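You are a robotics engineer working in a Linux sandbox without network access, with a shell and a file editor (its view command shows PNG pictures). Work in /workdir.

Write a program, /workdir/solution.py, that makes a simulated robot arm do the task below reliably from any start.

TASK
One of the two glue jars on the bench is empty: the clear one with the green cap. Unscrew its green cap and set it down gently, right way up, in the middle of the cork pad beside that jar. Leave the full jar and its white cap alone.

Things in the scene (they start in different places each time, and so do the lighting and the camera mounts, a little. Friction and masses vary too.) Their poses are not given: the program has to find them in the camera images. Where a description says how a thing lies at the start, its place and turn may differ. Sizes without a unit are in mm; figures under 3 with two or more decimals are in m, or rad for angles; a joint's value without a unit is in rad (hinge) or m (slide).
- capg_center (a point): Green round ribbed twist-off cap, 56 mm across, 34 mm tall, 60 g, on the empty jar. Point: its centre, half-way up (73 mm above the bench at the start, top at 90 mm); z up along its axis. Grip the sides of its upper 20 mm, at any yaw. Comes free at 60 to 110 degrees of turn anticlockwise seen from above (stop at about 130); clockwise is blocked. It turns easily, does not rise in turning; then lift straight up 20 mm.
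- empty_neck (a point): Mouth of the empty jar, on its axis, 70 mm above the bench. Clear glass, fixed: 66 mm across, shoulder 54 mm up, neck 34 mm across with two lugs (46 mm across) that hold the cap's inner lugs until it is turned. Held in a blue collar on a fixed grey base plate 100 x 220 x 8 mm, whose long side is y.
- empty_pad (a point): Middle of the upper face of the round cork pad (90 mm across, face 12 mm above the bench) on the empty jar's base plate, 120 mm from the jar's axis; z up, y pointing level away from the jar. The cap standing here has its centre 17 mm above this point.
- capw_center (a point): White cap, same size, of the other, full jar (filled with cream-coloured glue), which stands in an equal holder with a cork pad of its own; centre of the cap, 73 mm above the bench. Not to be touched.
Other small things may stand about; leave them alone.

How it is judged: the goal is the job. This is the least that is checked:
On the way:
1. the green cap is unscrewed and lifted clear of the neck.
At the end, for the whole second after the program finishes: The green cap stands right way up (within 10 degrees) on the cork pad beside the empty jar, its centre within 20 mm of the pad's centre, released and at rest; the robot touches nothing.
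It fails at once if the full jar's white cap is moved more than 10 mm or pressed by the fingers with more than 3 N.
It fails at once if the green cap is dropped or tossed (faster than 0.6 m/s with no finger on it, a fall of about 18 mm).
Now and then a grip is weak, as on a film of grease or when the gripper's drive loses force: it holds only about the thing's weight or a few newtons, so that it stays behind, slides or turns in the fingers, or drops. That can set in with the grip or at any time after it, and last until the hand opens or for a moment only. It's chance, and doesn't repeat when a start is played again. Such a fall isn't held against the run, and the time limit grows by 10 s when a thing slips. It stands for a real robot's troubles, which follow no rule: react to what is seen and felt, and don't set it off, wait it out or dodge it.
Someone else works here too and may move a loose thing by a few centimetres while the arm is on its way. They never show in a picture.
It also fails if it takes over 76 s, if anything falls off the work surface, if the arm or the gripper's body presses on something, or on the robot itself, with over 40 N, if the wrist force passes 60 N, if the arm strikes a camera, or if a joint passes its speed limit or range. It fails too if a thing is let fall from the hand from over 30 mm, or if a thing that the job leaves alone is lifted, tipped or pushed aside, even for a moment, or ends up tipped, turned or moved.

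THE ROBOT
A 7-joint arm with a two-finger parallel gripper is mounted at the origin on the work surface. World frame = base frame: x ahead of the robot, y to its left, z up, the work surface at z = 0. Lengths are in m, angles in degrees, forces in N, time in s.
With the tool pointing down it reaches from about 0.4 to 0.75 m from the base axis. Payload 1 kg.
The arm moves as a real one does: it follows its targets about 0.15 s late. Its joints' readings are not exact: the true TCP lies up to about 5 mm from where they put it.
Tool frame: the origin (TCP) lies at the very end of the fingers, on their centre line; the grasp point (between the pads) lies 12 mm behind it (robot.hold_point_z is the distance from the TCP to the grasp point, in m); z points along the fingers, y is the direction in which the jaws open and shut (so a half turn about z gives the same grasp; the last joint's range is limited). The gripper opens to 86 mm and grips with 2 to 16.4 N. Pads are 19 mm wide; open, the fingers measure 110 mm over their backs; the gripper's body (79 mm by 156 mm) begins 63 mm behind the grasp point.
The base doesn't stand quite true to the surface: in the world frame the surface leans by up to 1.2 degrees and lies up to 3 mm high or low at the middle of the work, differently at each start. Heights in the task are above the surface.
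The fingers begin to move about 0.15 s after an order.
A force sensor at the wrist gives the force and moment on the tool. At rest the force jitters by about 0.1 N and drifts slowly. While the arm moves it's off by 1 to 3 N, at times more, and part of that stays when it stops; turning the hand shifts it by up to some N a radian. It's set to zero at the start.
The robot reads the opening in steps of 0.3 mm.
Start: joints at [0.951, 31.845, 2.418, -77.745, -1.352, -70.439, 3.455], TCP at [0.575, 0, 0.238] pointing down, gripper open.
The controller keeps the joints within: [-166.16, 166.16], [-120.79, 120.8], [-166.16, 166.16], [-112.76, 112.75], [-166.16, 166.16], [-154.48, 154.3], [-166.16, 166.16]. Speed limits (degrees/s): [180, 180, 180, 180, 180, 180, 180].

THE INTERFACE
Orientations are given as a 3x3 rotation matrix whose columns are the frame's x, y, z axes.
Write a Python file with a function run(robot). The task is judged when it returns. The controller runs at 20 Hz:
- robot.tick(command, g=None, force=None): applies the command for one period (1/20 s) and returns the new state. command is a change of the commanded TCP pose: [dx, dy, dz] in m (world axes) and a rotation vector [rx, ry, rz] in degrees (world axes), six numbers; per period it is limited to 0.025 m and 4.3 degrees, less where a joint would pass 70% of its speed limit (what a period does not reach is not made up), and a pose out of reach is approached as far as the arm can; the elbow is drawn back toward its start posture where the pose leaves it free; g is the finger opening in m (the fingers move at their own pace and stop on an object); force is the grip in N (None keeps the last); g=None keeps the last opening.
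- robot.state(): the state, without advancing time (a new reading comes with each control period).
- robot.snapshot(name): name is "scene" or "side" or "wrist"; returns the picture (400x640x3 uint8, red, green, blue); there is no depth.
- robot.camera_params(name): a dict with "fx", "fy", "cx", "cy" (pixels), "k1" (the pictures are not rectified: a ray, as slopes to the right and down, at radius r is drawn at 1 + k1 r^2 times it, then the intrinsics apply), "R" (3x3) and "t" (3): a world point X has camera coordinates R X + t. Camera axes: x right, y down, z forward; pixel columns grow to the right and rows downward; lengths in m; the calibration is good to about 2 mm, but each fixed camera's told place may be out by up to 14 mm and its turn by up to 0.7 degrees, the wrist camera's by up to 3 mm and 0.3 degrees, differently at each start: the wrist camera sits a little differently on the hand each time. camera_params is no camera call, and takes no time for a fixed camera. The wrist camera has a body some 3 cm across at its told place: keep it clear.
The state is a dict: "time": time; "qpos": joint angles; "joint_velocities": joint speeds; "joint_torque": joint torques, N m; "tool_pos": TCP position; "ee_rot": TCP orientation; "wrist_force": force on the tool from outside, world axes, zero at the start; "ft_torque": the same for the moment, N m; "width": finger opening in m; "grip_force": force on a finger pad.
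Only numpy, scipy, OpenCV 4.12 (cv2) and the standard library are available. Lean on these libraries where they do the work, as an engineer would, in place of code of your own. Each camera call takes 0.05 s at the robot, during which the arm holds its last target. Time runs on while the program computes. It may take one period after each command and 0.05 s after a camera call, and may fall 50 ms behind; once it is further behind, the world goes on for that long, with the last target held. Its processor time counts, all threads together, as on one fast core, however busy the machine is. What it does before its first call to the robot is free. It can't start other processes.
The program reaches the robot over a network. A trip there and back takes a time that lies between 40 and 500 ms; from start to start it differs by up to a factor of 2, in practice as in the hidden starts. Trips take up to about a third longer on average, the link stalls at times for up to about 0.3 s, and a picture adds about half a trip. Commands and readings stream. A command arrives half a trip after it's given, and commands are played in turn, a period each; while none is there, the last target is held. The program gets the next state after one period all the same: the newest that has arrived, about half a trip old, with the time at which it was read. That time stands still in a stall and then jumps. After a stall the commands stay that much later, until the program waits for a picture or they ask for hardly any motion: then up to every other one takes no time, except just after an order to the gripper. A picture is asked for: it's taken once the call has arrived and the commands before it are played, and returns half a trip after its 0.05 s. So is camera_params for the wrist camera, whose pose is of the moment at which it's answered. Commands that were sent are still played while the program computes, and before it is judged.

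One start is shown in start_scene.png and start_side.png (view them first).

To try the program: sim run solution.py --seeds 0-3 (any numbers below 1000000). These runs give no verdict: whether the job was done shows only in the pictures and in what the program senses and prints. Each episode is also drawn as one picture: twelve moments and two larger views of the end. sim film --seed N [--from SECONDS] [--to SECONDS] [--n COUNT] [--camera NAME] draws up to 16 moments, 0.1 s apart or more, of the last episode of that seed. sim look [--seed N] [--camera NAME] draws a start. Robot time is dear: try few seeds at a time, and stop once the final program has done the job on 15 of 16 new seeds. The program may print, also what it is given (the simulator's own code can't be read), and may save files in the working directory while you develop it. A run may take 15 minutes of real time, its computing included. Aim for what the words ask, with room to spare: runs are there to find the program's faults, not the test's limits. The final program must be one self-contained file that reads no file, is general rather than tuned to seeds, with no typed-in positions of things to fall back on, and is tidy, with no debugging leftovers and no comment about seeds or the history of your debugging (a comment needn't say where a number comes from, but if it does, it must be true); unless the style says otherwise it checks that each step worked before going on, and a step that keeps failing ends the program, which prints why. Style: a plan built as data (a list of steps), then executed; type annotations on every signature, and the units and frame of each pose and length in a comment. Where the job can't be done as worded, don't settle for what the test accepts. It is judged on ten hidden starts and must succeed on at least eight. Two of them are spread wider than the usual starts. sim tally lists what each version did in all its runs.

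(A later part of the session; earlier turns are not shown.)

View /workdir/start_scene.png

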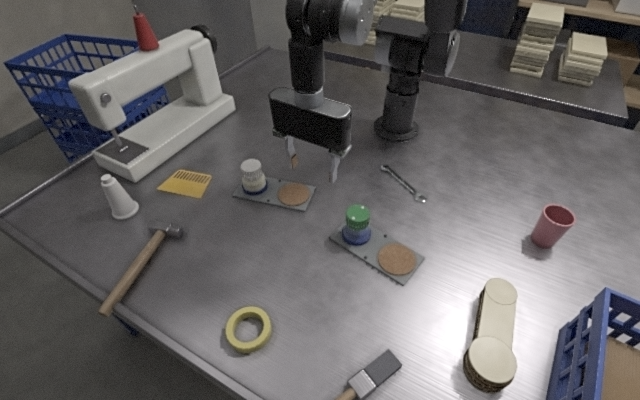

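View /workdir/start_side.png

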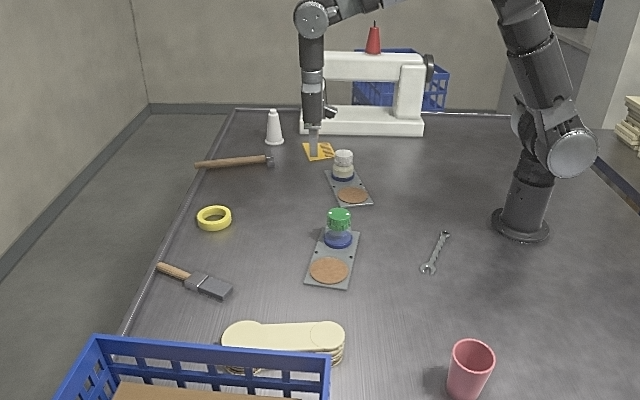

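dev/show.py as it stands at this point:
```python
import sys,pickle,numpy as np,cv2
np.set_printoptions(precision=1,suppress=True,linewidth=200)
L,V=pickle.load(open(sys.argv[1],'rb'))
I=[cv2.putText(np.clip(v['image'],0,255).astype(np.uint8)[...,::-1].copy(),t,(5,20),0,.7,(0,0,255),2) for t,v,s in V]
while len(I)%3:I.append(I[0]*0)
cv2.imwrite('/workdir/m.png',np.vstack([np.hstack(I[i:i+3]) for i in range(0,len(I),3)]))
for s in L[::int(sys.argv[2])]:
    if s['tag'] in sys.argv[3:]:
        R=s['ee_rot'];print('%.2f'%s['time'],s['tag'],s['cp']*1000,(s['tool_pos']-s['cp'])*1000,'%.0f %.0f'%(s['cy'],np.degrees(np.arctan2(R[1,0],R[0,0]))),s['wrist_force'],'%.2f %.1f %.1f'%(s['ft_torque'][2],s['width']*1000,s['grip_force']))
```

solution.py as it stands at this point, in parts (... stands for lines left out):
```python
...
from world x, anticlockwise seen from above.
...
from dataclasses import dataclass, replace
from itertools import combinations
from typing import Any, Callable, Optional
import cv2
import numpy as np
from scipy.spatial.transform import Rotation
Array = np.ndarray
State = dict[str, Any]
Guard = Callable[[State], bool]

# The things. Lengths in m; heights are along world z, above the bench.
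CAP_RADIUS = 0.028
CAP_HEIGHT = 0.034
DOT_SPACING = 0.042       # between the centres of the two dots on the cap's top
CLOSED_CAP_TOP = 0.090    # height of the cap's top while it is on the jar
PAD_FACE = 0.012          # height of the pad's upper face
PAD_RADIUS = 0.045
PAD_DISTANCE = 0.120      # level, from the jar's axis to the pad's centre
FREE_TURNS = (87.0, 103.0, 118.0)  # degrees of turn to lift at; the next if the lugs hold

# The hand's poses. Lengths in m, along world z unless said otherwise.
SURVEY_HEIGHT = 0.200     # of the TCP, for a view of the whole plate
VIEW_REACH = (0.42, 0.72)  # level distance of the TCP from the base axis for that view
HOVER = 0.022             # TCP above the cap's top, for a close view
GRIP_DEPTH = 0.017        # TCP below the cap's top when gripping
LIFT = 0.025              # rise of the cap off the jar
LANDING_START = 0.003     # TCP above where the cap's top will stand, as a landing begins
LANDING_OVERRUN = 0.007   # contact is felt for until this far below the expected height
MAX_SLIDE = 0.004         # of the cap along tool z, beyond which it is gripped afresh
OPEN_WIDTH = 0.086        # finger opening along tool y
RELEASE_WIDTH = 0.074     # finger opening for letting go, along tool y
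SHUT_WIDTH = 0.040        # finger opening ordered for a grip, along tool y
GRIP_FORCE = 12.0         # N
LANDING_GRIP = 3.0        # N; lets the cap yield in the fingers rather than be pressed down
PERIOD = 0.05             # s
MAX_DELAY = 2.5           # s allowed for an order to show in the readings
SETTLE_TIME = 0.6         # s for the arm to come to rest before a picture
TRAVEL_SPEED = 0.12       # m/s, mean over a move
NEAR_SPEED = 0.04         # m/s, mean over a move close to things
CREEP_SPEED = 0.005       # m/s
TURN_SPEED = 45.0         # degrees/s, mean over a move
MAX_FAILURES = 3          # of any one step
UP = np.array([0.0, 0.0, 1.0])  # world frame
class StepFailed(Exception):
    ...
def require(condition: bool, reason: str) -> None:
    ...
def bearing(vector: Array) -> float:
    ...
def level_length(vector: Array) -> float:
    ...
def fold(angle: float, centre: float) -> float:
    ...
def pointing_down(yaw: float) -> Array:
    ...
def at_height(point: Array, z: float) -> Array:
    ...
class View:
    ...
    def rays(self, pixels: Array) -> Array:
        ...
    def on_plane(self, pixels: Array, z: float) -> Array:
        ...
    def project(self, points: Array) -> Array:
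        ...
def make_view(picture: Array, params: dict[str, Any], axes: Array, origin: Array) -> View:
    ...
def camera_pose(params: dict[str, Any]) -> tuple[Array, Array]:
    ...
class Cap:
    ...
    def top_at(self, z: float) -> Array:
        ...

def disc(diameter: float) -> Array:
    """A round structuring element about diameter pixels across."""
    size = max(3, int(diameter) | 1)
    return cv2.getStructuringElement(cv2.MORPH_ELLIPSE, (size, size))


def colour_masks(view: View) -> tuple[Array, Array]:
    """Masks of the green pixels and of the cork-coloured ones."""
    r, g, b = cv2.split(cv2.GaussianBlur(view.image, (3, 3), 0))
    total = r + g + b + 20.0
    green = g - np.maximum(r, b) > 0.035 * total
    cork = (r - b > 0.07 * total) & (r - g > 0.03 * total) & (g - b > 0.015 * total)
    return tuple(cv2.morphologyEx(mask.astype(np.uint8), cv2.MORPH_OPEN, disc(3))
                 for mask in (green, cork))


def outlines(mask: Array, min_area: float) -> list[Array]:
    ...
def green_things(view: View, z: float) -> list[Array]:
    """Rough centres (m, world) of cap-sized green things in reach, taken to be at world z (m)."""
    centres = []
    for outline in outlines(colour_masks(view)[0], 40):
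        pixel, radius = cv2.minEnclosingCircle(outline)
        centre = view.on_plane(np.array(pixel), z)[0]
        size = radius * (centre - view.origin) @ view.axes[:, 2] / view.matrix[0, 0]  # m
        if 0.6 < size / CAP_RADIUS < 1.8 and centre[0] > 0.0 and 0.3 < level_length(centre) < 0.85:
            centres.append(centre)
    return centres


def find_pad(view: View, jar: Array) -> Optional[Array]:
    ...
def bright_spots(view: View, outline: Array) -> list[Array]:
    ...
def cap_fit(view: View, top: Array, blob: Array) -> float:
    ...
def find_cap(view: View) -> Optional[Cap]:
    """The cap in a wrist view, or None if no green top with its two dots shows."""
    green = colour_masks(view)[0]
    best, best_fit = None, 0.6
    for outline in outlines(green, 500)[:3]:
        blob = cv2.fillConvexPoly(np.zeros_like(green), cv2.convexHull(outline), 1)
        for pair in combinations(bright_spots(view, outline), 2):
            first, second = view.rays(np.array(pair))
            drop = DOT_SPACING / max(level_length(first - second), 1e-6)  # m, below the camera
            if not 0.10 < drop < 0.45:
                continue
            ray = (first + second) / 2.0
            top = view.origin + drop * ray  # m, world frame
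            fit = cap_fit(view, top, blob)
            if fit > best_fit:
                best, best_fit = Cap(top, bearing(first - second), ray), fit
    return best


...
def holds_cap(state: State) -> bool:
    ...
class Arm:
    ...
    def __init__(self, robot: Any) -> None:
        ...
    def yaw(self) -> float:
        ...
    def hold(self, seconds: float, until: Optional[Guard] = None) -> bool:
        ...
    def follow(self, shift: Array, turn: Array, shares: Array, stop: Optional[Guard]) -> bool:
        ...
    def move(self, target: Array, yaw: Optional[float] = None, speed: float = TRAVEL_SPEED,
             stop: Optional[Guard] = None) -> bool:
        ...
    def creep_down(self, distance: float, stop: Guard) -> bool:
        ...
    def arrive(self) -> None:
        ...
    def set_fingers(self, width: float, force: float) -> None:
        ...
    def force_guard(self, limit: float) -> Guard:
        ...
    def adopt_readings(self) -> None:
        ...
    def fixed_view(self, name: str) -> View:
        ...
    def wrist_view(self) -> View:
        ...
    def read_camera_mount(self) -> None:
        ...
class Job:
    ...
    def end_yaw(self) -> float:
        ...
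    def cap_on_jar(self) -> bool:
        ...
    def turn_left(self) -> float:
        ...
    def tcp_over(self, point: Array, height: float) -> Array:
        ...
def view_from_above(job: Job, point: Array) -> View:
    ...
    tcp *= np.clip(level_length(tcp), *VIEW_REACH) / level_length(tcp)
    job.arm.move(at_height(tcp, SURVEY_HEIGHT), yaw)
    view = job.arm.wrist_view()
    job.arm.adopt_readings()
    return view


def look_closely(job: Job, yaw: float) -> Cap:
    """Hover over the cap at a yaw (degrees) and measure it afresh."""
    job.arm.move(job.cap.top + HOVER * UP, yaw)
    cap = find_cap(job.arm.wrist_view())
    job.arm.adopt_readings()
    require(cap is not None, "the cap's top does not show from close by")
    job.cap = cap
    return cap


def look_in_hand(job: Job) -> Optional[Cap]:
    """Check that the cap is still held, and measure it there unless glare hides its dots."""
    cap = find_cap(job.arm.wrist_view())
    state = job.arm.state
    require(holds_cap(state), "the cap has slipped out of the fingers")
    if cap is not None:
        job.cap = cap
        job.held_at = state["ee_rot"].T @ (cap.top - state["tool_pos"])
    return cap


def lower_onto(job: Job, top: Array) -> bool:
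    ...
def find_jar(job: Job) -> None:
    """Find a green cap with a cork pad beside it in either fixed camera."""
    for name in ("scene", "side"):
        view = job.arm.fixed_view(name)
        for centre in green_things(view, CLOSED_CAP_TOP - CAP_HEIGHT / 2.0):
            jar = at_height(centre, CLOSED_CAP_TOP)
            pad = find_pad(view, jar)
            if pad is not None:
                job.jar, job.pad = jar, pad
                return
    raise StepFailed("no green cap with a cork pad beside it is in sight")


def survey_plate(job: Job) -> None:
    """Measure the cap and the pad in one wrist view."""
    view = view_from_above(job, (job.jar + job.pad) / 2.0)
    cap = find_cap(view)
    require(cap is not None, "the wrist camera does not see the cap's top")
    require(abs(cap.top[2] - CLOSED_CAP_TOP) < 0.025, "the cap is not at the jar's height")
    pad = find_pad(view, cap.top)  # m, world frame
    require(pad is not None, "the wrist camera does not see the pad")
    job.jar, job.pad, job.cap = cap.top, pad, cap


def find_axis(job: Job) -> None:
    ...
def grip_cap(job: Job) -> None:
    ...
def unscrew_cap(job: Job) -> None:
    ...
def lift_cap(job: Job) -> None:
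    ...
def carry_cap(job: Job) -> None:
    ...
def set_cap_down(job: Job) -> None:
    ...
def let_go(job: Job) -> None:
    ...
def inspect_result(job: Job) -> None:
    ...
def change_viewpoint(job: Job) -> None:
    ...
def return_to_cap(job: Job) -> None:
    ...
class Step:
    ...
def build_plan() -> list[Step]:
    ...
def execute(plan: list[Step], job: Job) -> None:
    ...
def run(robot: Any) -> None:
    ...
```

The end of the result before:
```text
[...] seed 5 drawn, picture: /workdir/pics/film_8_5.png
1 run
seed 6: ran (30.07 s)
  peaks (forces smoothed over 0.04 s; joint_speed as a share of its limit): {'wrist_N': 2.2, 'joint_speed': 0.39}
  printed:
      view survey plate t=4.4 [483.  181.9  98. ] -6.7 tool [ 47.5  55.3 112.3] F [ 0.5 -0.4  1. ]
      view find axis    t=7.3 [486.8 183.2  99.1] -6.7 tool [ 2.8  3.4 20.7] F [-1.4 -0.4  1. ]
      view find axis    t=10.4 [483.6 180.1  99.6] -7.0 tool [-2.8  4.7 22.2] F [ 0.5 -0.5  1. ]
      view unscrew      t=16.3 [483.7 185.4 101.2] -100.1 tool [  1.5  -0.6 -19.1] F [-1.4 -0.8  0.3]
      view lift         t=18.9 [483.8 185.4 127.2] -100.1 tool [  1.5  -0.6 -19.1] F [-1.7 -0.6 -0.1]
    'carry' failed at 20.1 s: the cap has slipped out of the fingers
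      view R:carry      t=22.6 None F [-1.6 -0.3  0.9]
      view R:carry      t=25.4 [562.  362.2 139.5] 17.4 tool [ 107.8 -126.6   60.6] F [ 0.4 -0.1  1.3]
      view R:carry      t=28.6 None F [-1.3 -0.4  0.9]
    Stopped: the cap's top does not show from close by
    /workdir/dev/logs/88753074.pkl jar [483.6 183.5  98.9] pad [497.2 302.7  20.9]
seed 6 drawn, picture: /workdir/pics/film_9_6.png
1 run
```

```bash
cd /workdir; python3 dev/show.py dev/logs/88753074.pkl 5; sim film --seed 6 --from 19.3 --to 24 --n 16 --camera side
```

View /workdir/m.png

View /workdir/pics/film_9_6.png

```text
picture: /workdir/pics/part_0_6.png
```

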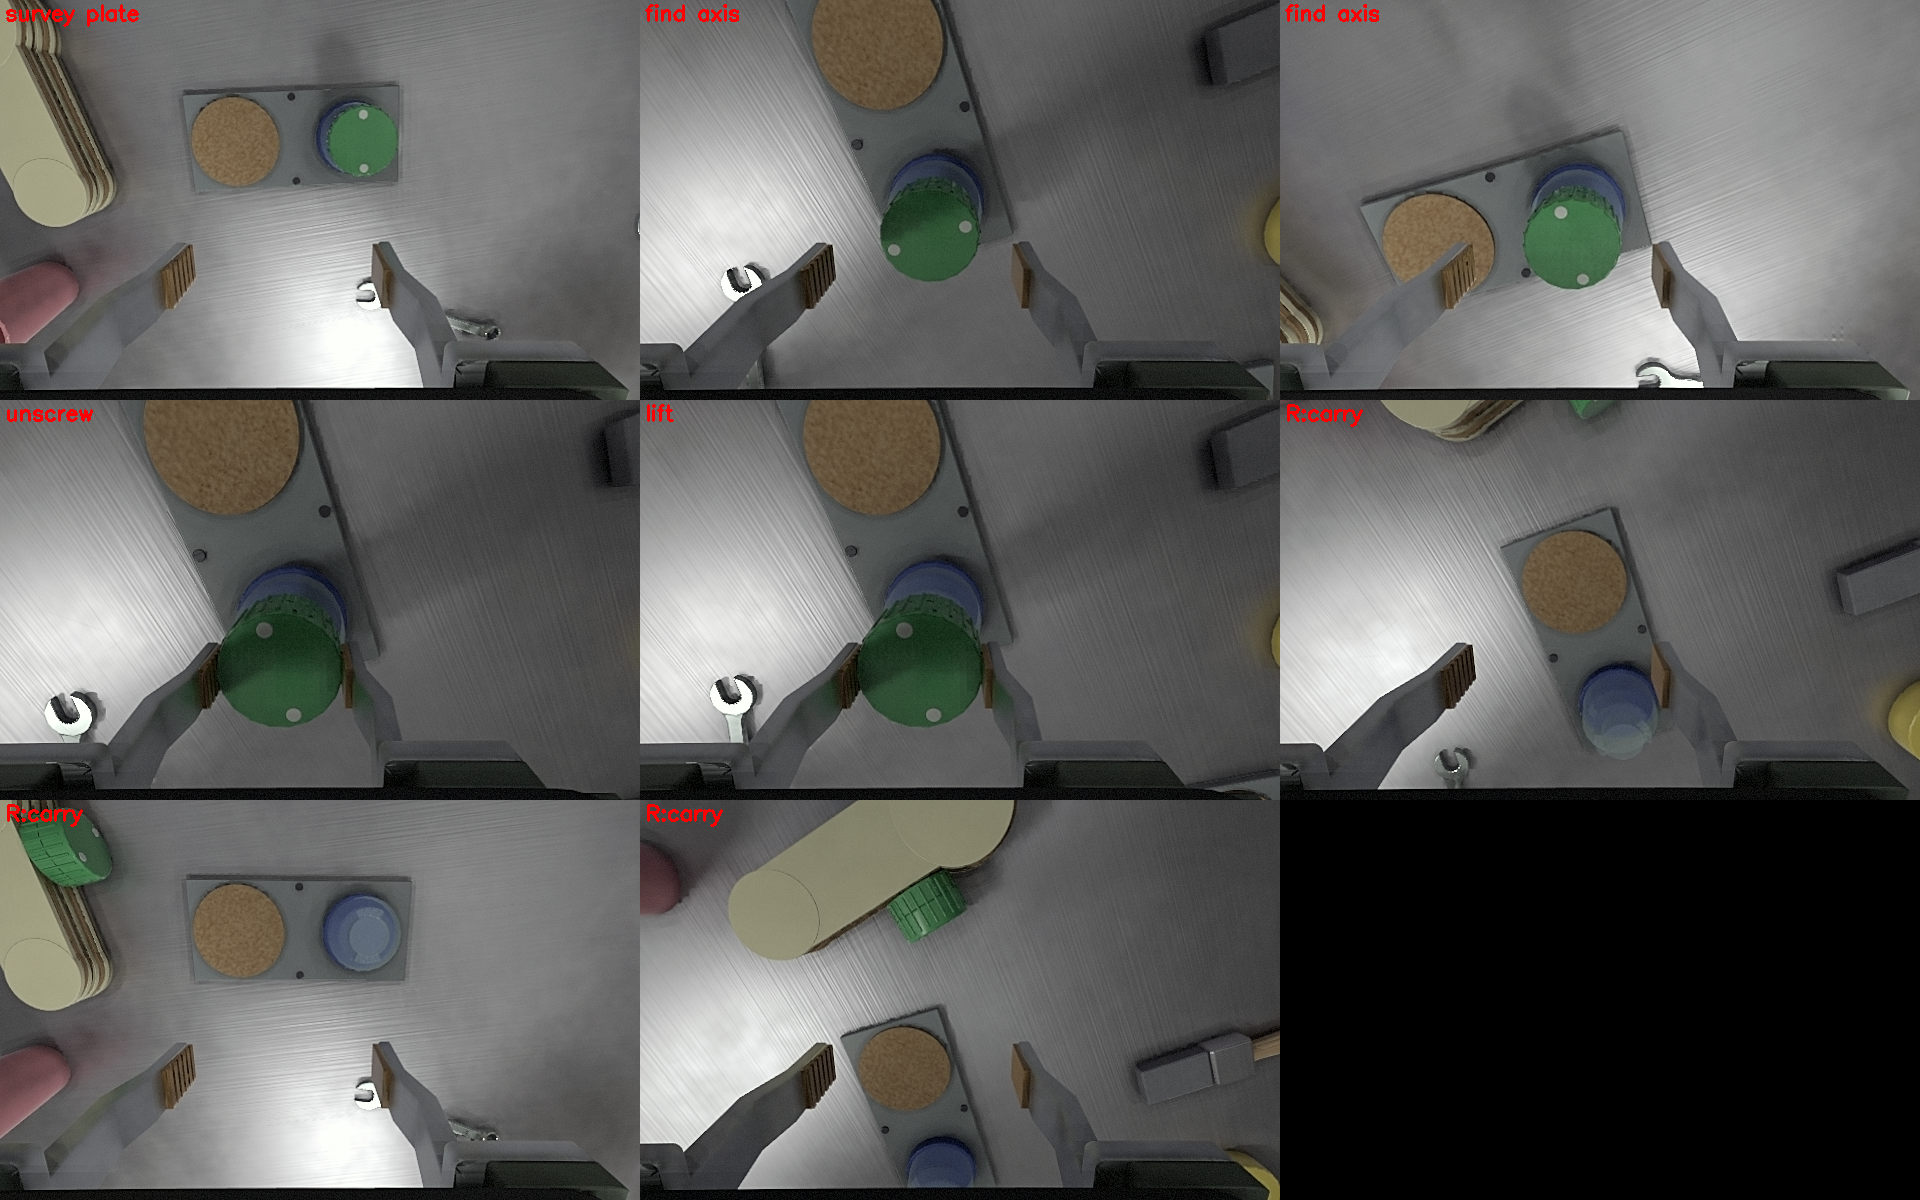

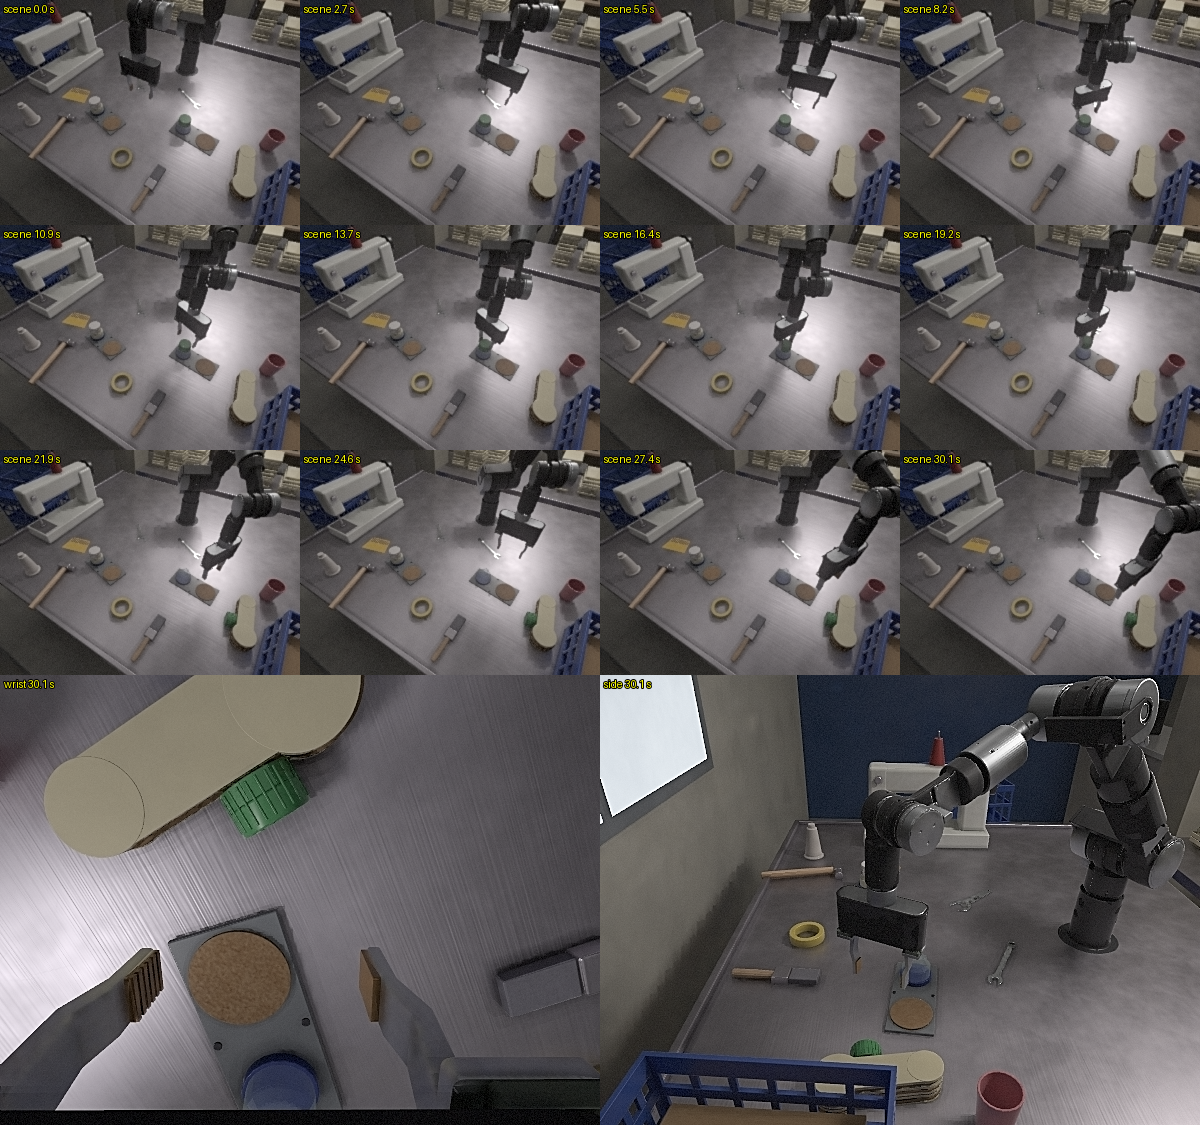

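```bash
cd /workdir; cat > dev/edit3.py <<'E'
s=open('solution.py').read()
def rep(a,b):
    global s
    assert s.count(a)==1,a
    s=s.replace(a,b)
rep('''def look_closely(''','''def find_standing_cap(job: Job) -> Cap:
    """Look for the released cap from where the hand is, and failing that from higher up."""
    cap = find_cap(job.arm.wrist_view())
    if cap is None:
        cap = find_cap(view_from_above(job, (job.jar + job.pad) / 2.0))
    require(cap is not None, "the cap's top is not in sight; it has tipped over or rolled away")
    height = cap.top[2] - job.jar[2] + CLOSED_CAP_TOP  # m above the bench, along world z
    require(CAP_HEIGHT - 0.020 < height < CLOSED_CAP_TOP + 0.020, "the cap has tipped over")
    return cap


def look_closely(''')
rep('''    cap = find_cap(job.arm.wrist_view())
    require(cap is not None, "the cap's top does not show on the pad")
    offset = cap.top -''','''    offset = find_standing_cap(job).top -''')
rep('''    cap = find_cap(job.arm.wrist_view())
    if cap is None:
        cap = find_cap(view_from_above(job, (job.jar + job.pad) / 2.0))
    require(cap is not None, "the cap is not to be seen right way up")
    job.cap = cap
''','''    job.cap = cap = find_standing_cap(job)
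''')
open('solution.py','w').write(s)
E
grep -q find_standing_cap solution.py || python3 dev/edit3.py
mkdir -p dev/looks
for s in $(seq 10 39); do for c in scene side wrist; do f=$(sim look --seed $s --camera $c | awk '{print $2}'); cp $f dev/looks/${c}_$s.png; done; done
cat > dev/an3.py <<'E'
import sys; sys.path.insert(0,'/workdir')
import pickle,glob,numpy as np,cv2
from solution import *
np.set_printoptions(precision=2,suppress=True,linewidth=200)
d=pickle.load(open(glob.glob('dev/p_*')[0],'rb'));I=[]
for s in range(10,40):
    o=[]
    for n in ('scene','side','wrist'):
        im=cv2.imread(f'dev/looks/{n}_{s}.png');p=d[n][1];v=make_view(im[...,::-1].copy(),p,*camera_pose(p))
        if n=='wrist':
            c=find_cap(v);o.append(c and c.top)
            if c: cv2.circle(im,tuple(v.project(c.top)[0].astype(int).tolist()),6,(0,0,255),-1)
            I.append(cv2.putText(cv2.resize(im,None,fx=.6,fy=.6,interpolation=cv2.INTER_AREA),str(s),(5,20),0,.7,(0,0,255),2));continue
        o.append(n)
        for c in green_things(v,.073):
            pad=find_pad(v,at_height(c,.09));o+=[c[:2],None if pad is None else round(bearing(pad-c))]
    print(s,*o)
cv2.imwrite('m.png',np.vstack([np.hstack(I[i:i+5]) for i in range(0,30,5)]))
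E
python3 dev/an3.py
```

View /workdir/m.png

```text
10 scene [0.56 0.07] 68 side [0.59 0.1 ] 70 [0.61 0.08 0.09]
11 scene [0.45 0.17] 62 side [0.48 0.16] 67 None
12 scene [ 0.51 -0.19] 67 side [ 0.53 -0.22] 73 [ 0.53 -0.2   0.09]
13 scene [ 0.55 -0.15] 79 side [ 0.54 -0.12] 76 [ 0.54 -0.16  0.09]
14 scene [ 0.6 -0.2] 108 side [ 0.63 -0.13] 111 [ 0.63 -0.19  0.1 ]
15 scene [0.49 0.02] 64 side [0.5  0.05] 64 [0.51 0.03 0.09]
16 scene [ 0.66 -0.19] 83 side [ 0.7  -0.18] 87 [ 0.67 -0.21  0.1 ]
17 scene [0.49 0.06] 85 side [0.5  0.06] 85 [0.51 0.07 0.09]
18 scene [ 0.48 -0.34] 66 side [ 0.47 -0.34] 69 None
19 scene [ 0.51 -0.31] 67 side [ 0.53 -0.29] 67 [ 0.5  -0.32  0.08]
20 scene [ 0.48 -0.39] 94 side [ 0.52 -0.41] 94 None
21 scene [0.39 0.15] 69 side [0.45 0.19] 68 None
22 scene [ 0.54 -0.25] 99 side [ 0.56 -0.24] 101 [ 0.55 -0.28  0.09]
23 scene [0.55 0.11] 67 side [0.56 0.06] 73 [0.54 0.1  0.09]
24 scene [ 0.49 -0.28] 88 side [ 0.52 -0.31] 92 [ 0.51 -0.28  0.08]
25 scene [0.44 0.03] 79 side [0.44 0.01] 86 [0.45 0.02 0.1 ]
26 scene [0.61 0.18] 103 side [0.61 0.18] 104 [0.62 0.16 0.08]
27 scene [ 0.52 -0.3 ] 79 side [ 0.51 -0.36] 82 [ 0.52 -0.3   0.1 ]
28 scene [0.52 0.07] 64 side [0.53 0.07] 64 [0.52 0.08 0.09]
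29 scene [0.5  0.23] 76 side [0.51 0.2 ] 79 [0.51 0.21 0.09]
30 scene [0.57 0.04] 114 side [0.56 0.05] 120 [0.57 0.04 0.09]
31 scene [ 0.47 -0.16] None side [ 0.48 -0.12] 89 [ 0.47 -0.16  0.09]
32 scene [ 0.54 -0.11] 83 side [ 0.59 -0.08] 82 [ 0.57 -0.11  0.1 ]
33 scene [ 0.57 -0.18] 76 side [ 0.61 -0.24] 78 [ 0.59 -0.2   0.09]
34 scene [0.34 0.21] 96 side [0.39 0.2 ] 102 None
35 scene [ 0.55 -0.26] 116 side [ 0.55 -0.2 ] 116 [ 0.55 -0.26  0.08]
36 scene [0.49 0.17] 84 side [0.5  0.18] 87 [0.5  0.17 0.1 ]
37 scene [ 0.52 -0.17] 102 side [ 0.53 -0.14] 102 [ 0.5  -0.17  0.09]
38 scene [0.61 0.01] 98 side [ 0.63 -0.01] 102 [0.61 0.   0.1 ]
39 scene [ 0.49 -0.31] 83 side [ 0.46 -0.32] 82 [ 0.45 -0.32  0.08]
```

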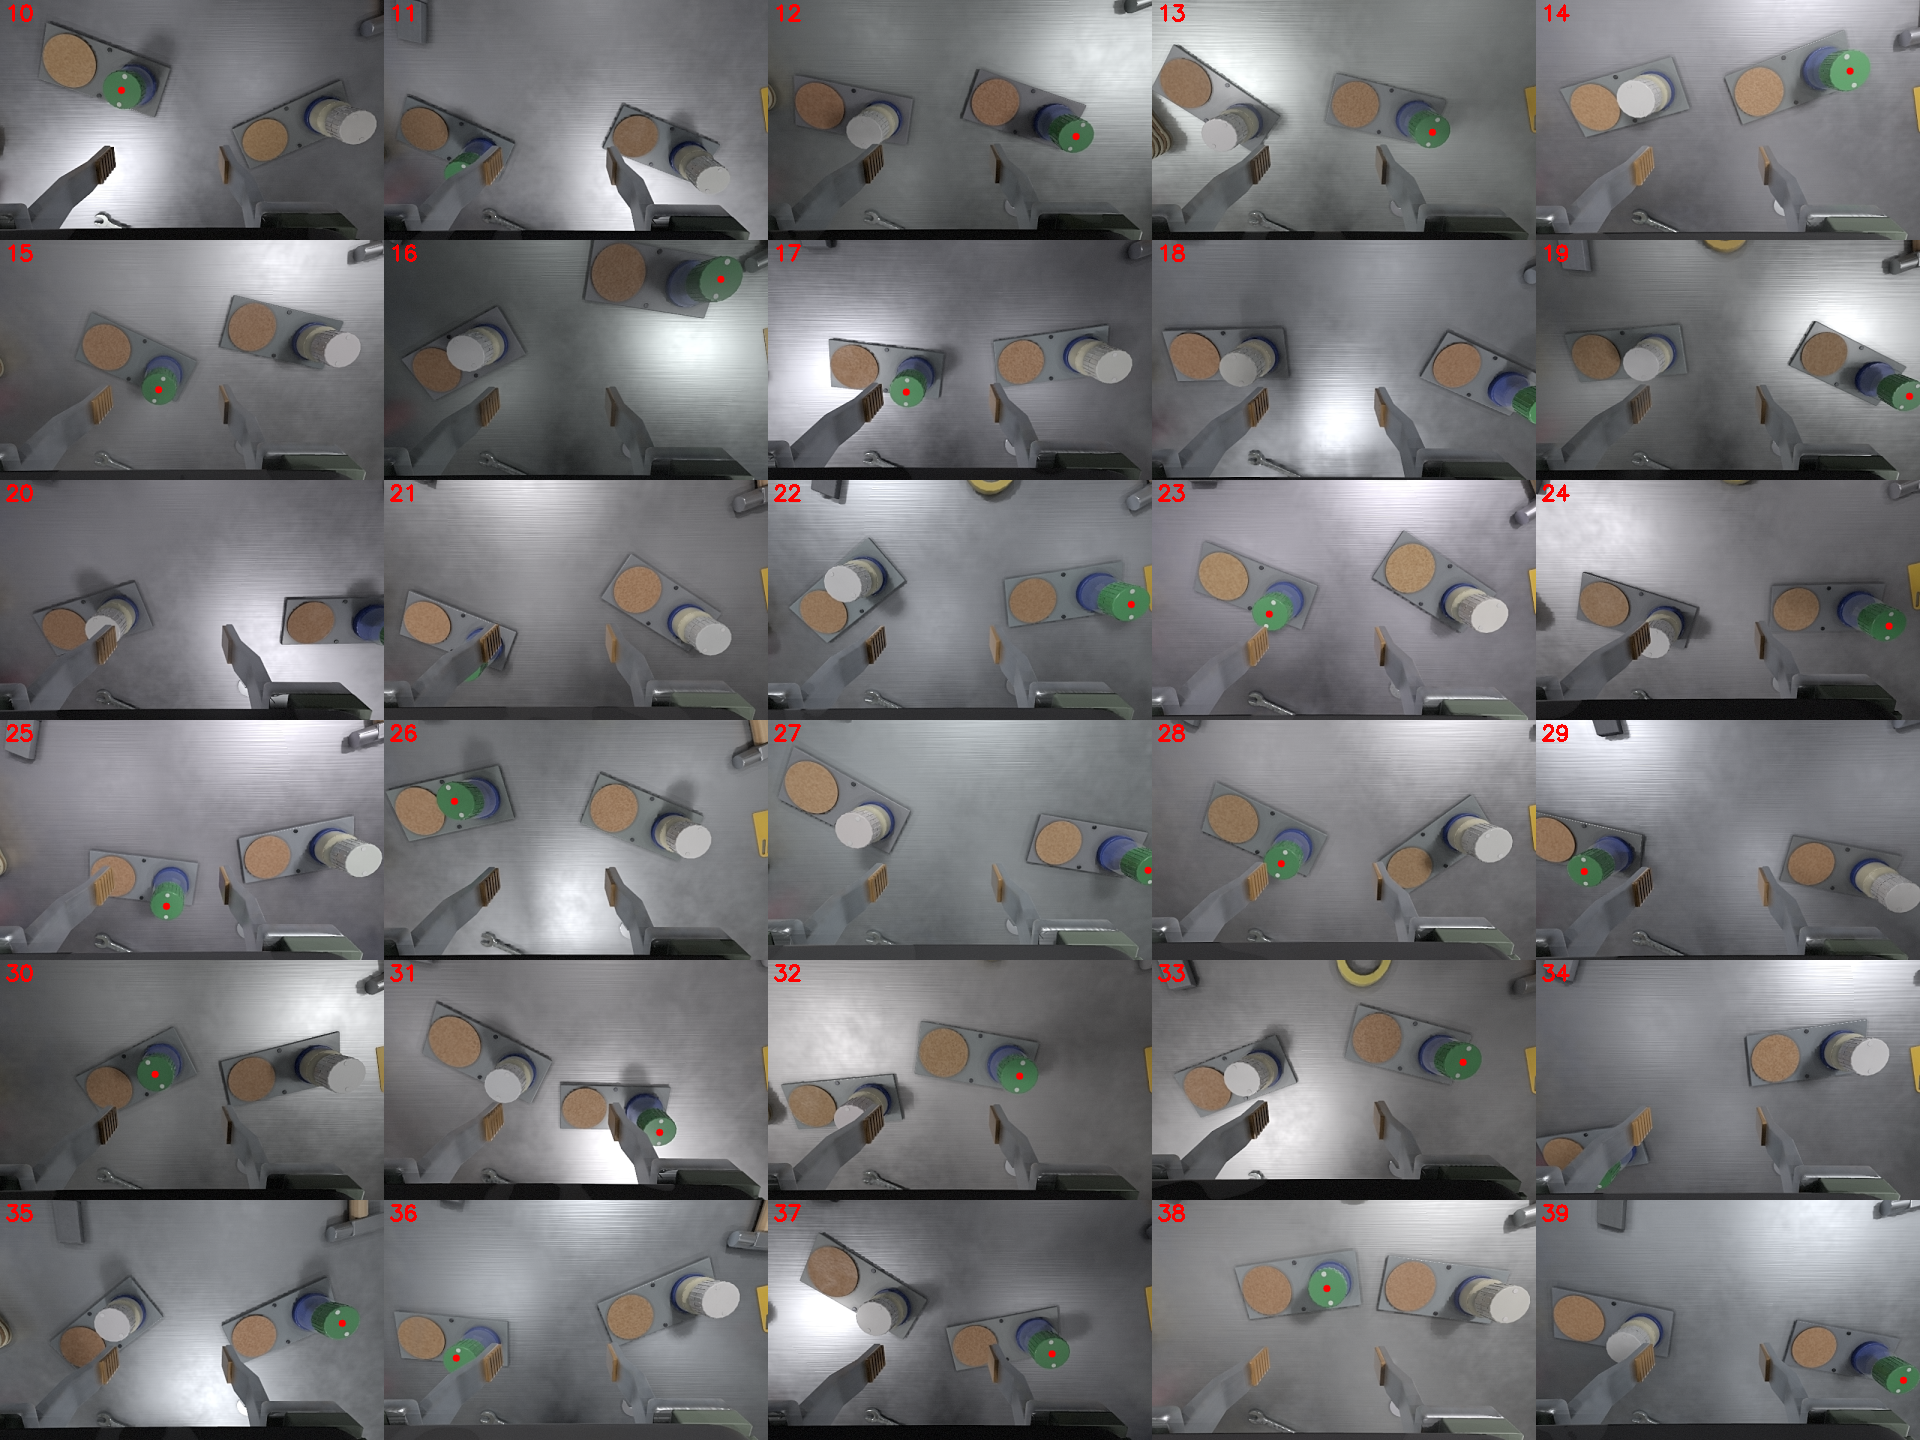

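```bash
cd /workdir; cat > dev/edit4.py <<'E'
s=open('solution.py').read()
def rep(a,b):
    global s
    assert s.count(a)==1,a
    s=s.replace(a,b)
def func(name,new):
    global s
    i=s.index('def '+name+'(');j=s.index('\n\n\n',i);s=s[:i]+new.strip()+s[j:]
rep("PAD_RADIUS = 0.045\n","PAD_RADIUS = 0.045\nCOLLAR_RADIUS = 0.037     # of the blue collar round each jar\n")
func('colour_masks','''
def colour_mask(view: View, colour: str) -> Array:
    """Mask of the pixels that are "green", "blue" or "cork", whatever their brightness."""
    r, g, b = cv2.split(cv2.GaussianBlur(view.image, (3, 3), 0))
    total = r + g + b + 20.0
    if colour == "green":
        mask = g - np.maximum(r, b) > 0.035 * total
    elif colour == "blue":
        mask = b - np.maximum(r, g) > 0.035 * total
    else:
        mask = (r - b > 0.07 * total) & (r - g > 0.03 * total) & (g - b > 0.015 * total)
    return cv2.medianBlur(mask.astype(np.uint8), 3)
''')
rep("outlines(colour_masks(view)[0], 40)",'outlines(colour_mask(view, "green"), 40)')
rep("green = colour_masks(view)[0]",'green = colour_mask(view, "green")')
func('find_pad','''
def round_things(view: View, colour: str, radius: float, z: float, fill: float) -> list[Array]:
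    """Centres (m, world) of round things of a colour and a radius (m) lying at world z (m).

    What shows of each must span the share fill of its circle.
    """
    centres = []
    for outline in outlines(colour_mask(view, colour), 20):
        rim = view.on_plane(outline, z)[:, :2].astype(np.float32)  # m, world x, y
        centre, size = cv2.minEnclosingCircle(rim)                 # m, world x, y
        spanned = cv2.contourArea(cv2.convexHull(rim)) / (np.pi * size ** 2)
        if 0.7 < size / radius < 1.3 and spanned > fill:
            centres.append(np.array([*centre, z]))
    return centres


def pads_beside(pads: list[Array], jar: Array) -> list[Array]:
    """Those pad centres that are at the right distance from a jar's axis (all m, world)."""
    return [pad for pad in pads if abs(level_length(pad - jar) - PAD_DISTANCE) < 0.025]


def find_own_pad(view: View, jar: Array) -> Optional[Array]:
    """Centre of the empty jar's pad, given a point on that jar's axis (both m, world).

    The full jar's pad can lie just as near, so a pad that is the only one beside
    another jar's collar is ruled out. None unless exactly one pad is left.
    """
    pads = round_things(view, "cork", PAD_RADIUS, PAD_FACE, 0.6)
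    own = pads_beside(pads, jar)
    for collar in round_things(view, "blue", COLLAR_RADIUS, PAD_FACE, 0.2):
        claimed = pads_beside(pads, collar)
        if level_length(collar - jar) > 2.0 * COLLAR_RADIUS and len(claimed) == 1:
            own = [pad for pad in own if pad is not claimed[0]]
    return own[0] if len(own) == 1 else None
''')
rep("pad = find_pad(view, jar)","pad = find_own_pad(view, jar)")
rep('''    pad = find_pad(view, cap.top)  # m, world frame
    require(pad is not None, "the wrist camera does not see the pad")
    job.jar, job.pad, job.cap = cap.top, pad, cap
''','''    expected = job.pad + cap.top - job.jar  # m, world frame
    pads = [pad for pad in round_things(view, "cork", PAD_RADIUS, expected[2], 0.7)
            if level_length(pad - expected) < PAD_RADIUS]
    require(len(pads) == 1, "the wrist camera does not see the pad")
    job.jar, job.pad, job.cap = cap.top, pads[0], cap
''')
open('solution.py','w').write(s)
E
grep -q find_own_pad solution.py || python3 dev/edit4.py
cat > dev/an3.py <<'E'
import sys; sys.path.insert(0,'/workdir')
import pickle,glob,numpy as np,cv2
from solution import *
np.set_printoptions(precision=2,suppress=True,linewidth=200)
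d=pickle.load(open(glob.glob('dev/p_*')[0],'rb'))
for s in range(10,40):
    o=[]
    for n in ('scene','side'):
        im=cv2.imread(f'dev/looks/{n}_{s}.png');p=d[n][1];v=make_view(im[...,::-1].copy(),p,*camera_pose(p))
        pads=round_things(v,'cork',.045,.012,.6);col=round_things(v,'blue',.037,.012,.2)
        for c in green_things(v,.073):
            pad=find_own_pad(v,c);o+=['|',n,None if pad is None else round(bearing(pad-c)),[round(1000*level_length(q-c)) for q in pads],[[round(1000*level_length(q-k)) for q in pads] for k in col if level_length(k-c)>.074]]
    print(s,*o)
n=m=0
for f in glob.glob('dev/logs/*'):
    for t,v,s in pickle.load(open(f,'rb'))[1]:
        n+=1
        if find_cap(View(**v)) is None: print('none',f,t)
print(n)
E
python3 dev/an3.py
```

```text
10 | scene 68 [130, 275] [[471, 110]] | side 70 [115, 256] []
11 | scene 62 [125, 314] [[523, 105], [1064, 1284]] | side 67 [123, 316] [[1020, 940], [535, 115]]
12 | scene 67 [455, 131] [[114, 219]] | side 73 [451, 119] [[109, 234]]
13 | scene 79 [431, 289, 120] [[611, 247, 432], [111, 338, 219], [1169, 1492, 1304]] | side 76 [415, 282, 115] [[114, 321, 210]]
14 | scene 108 [445, 128] [[127, 203]] | side 111 [401, 242, 115] [[109, 238, 182], [758, 572, 470], [1194, 1310, 1091]]
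15 | scene 64 [130, 198] [[404, 118]] | side 64 [118, 184] [[371, 106], [1120, 1058], [726, 457]]
16 | scene 83 [494, 119] [[127, 266]] | side 87 [470, 118] [[112, 256], [1057, 1166]]
17 | scene 85 [127, 206] [[436, 109]] | side 85 [129, 198, 380, 342] [[435, 111, 306, 318]]
18 | scene 66 [125] [] | side 69 [610, 128] [[113, 375]]
19 | scene 67 [555, 405, 121] [[118, 257, 328], [1019, 1339, 1260], [1043, 1368, 1298]] | side 67 [548, 124] [[108, 325], [973, 956]]
20 | scene 94 [620, 123] [[122, 387]] | side 94 [636, 490, 142] [[114, 339, 387], [1019, 1296, 981]]
21 | scene 69 [436, 131, 336] [[425, 524, 113]] | side 68 [116, 295, 391, 369] [[468, 106, 387, 401]]
22 | scene 99 [519, 116] [[124, 317]] | side 101 [504, 290, 109] [[113, 274, 313]]
23 | scene 67 [125, 239] [[434, 101]] | side 73 [130, 246, 594] [[1104, 1077, 1105], [470, 122, 250]]
24 | scene 88 [508, 127] [[118, 269]] | side 92 [498, 122, 357] [[119, 265, 330], [1029, 968, 1235]]
25 | scene 79 [388, 123, 195] [[323, 417, 109], [973, 804, 663]] | side 86 [128, 193, 370] [[504, 737, 573], [423, 108, 340], [762, 557, 863]]
26 | scene 103 [129, 248] [[1174, 1372], [475, 106]] | side 104 [112, 236] [[448, 110]]
27 | scene 79 [573, 117] [[114, 347]] | side 82 [615, 135] [[120, 368], [889, 429]]
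28 | scene 63 [341, 129, 226] [[363, 420, 121]] | side 64 [123, 323, 234] [[425, 377, 112]]
29 | scene 76 [125, 376] [[694, 465], [600, 102], [1133, 852]] | side 79 [122, 389] [[614, 105]]
30 | scene 114 [124, 171] [[1113, 1298], [394, 113]] | side 120 [108, 178] [[366, 99]]
31 | scene None [391] [[1261]] | side 89 [371, 324, 120] [[113, 298, 149]]
32 | scene 83 [403, 126] [[122, 173]] | side 82 [380, 121] [[115, 166]]
33 | scene 76 [447, 119] [] | side 79 [478, 134] [[118, 238], [999, 1049]]
34 | scene 96 [127, 391] [[953, 1381]] | side 102 [125, 367, 510] [[437, 623, 566], [908, 1026, 1254]]
35 | scene 116 [471, 124, 372] [[1058, 1277, 1518], [133, 266, 333], [1115, 956, 1324]] | side 116 [435, 353, 111] [[111, 323, 248], [763, 585, 434]]
36 | scene 84 [127, 297] [[524, 113], [1044, 903]] | side 87 [120, 288] [[974, 951], [509, 109]]
37 | scene 101 [394, 120] [[1138, 1157], [1179, 922]] | side 102 [391, 120] [[112, 180], [1048, 876]]
38 | scene 98 [130, 139] [[379, 111]] | side 102 [124] [[1063], [379]]
39 | scene 83 [496, 575, 121] [[345, 113, 341]] | side 82 [594, 517, 131] [[325, 478, 749]]
none dev/logs/88753074.pkl R:carry
none dev/logs/88753074.pkl R:carry
60
```

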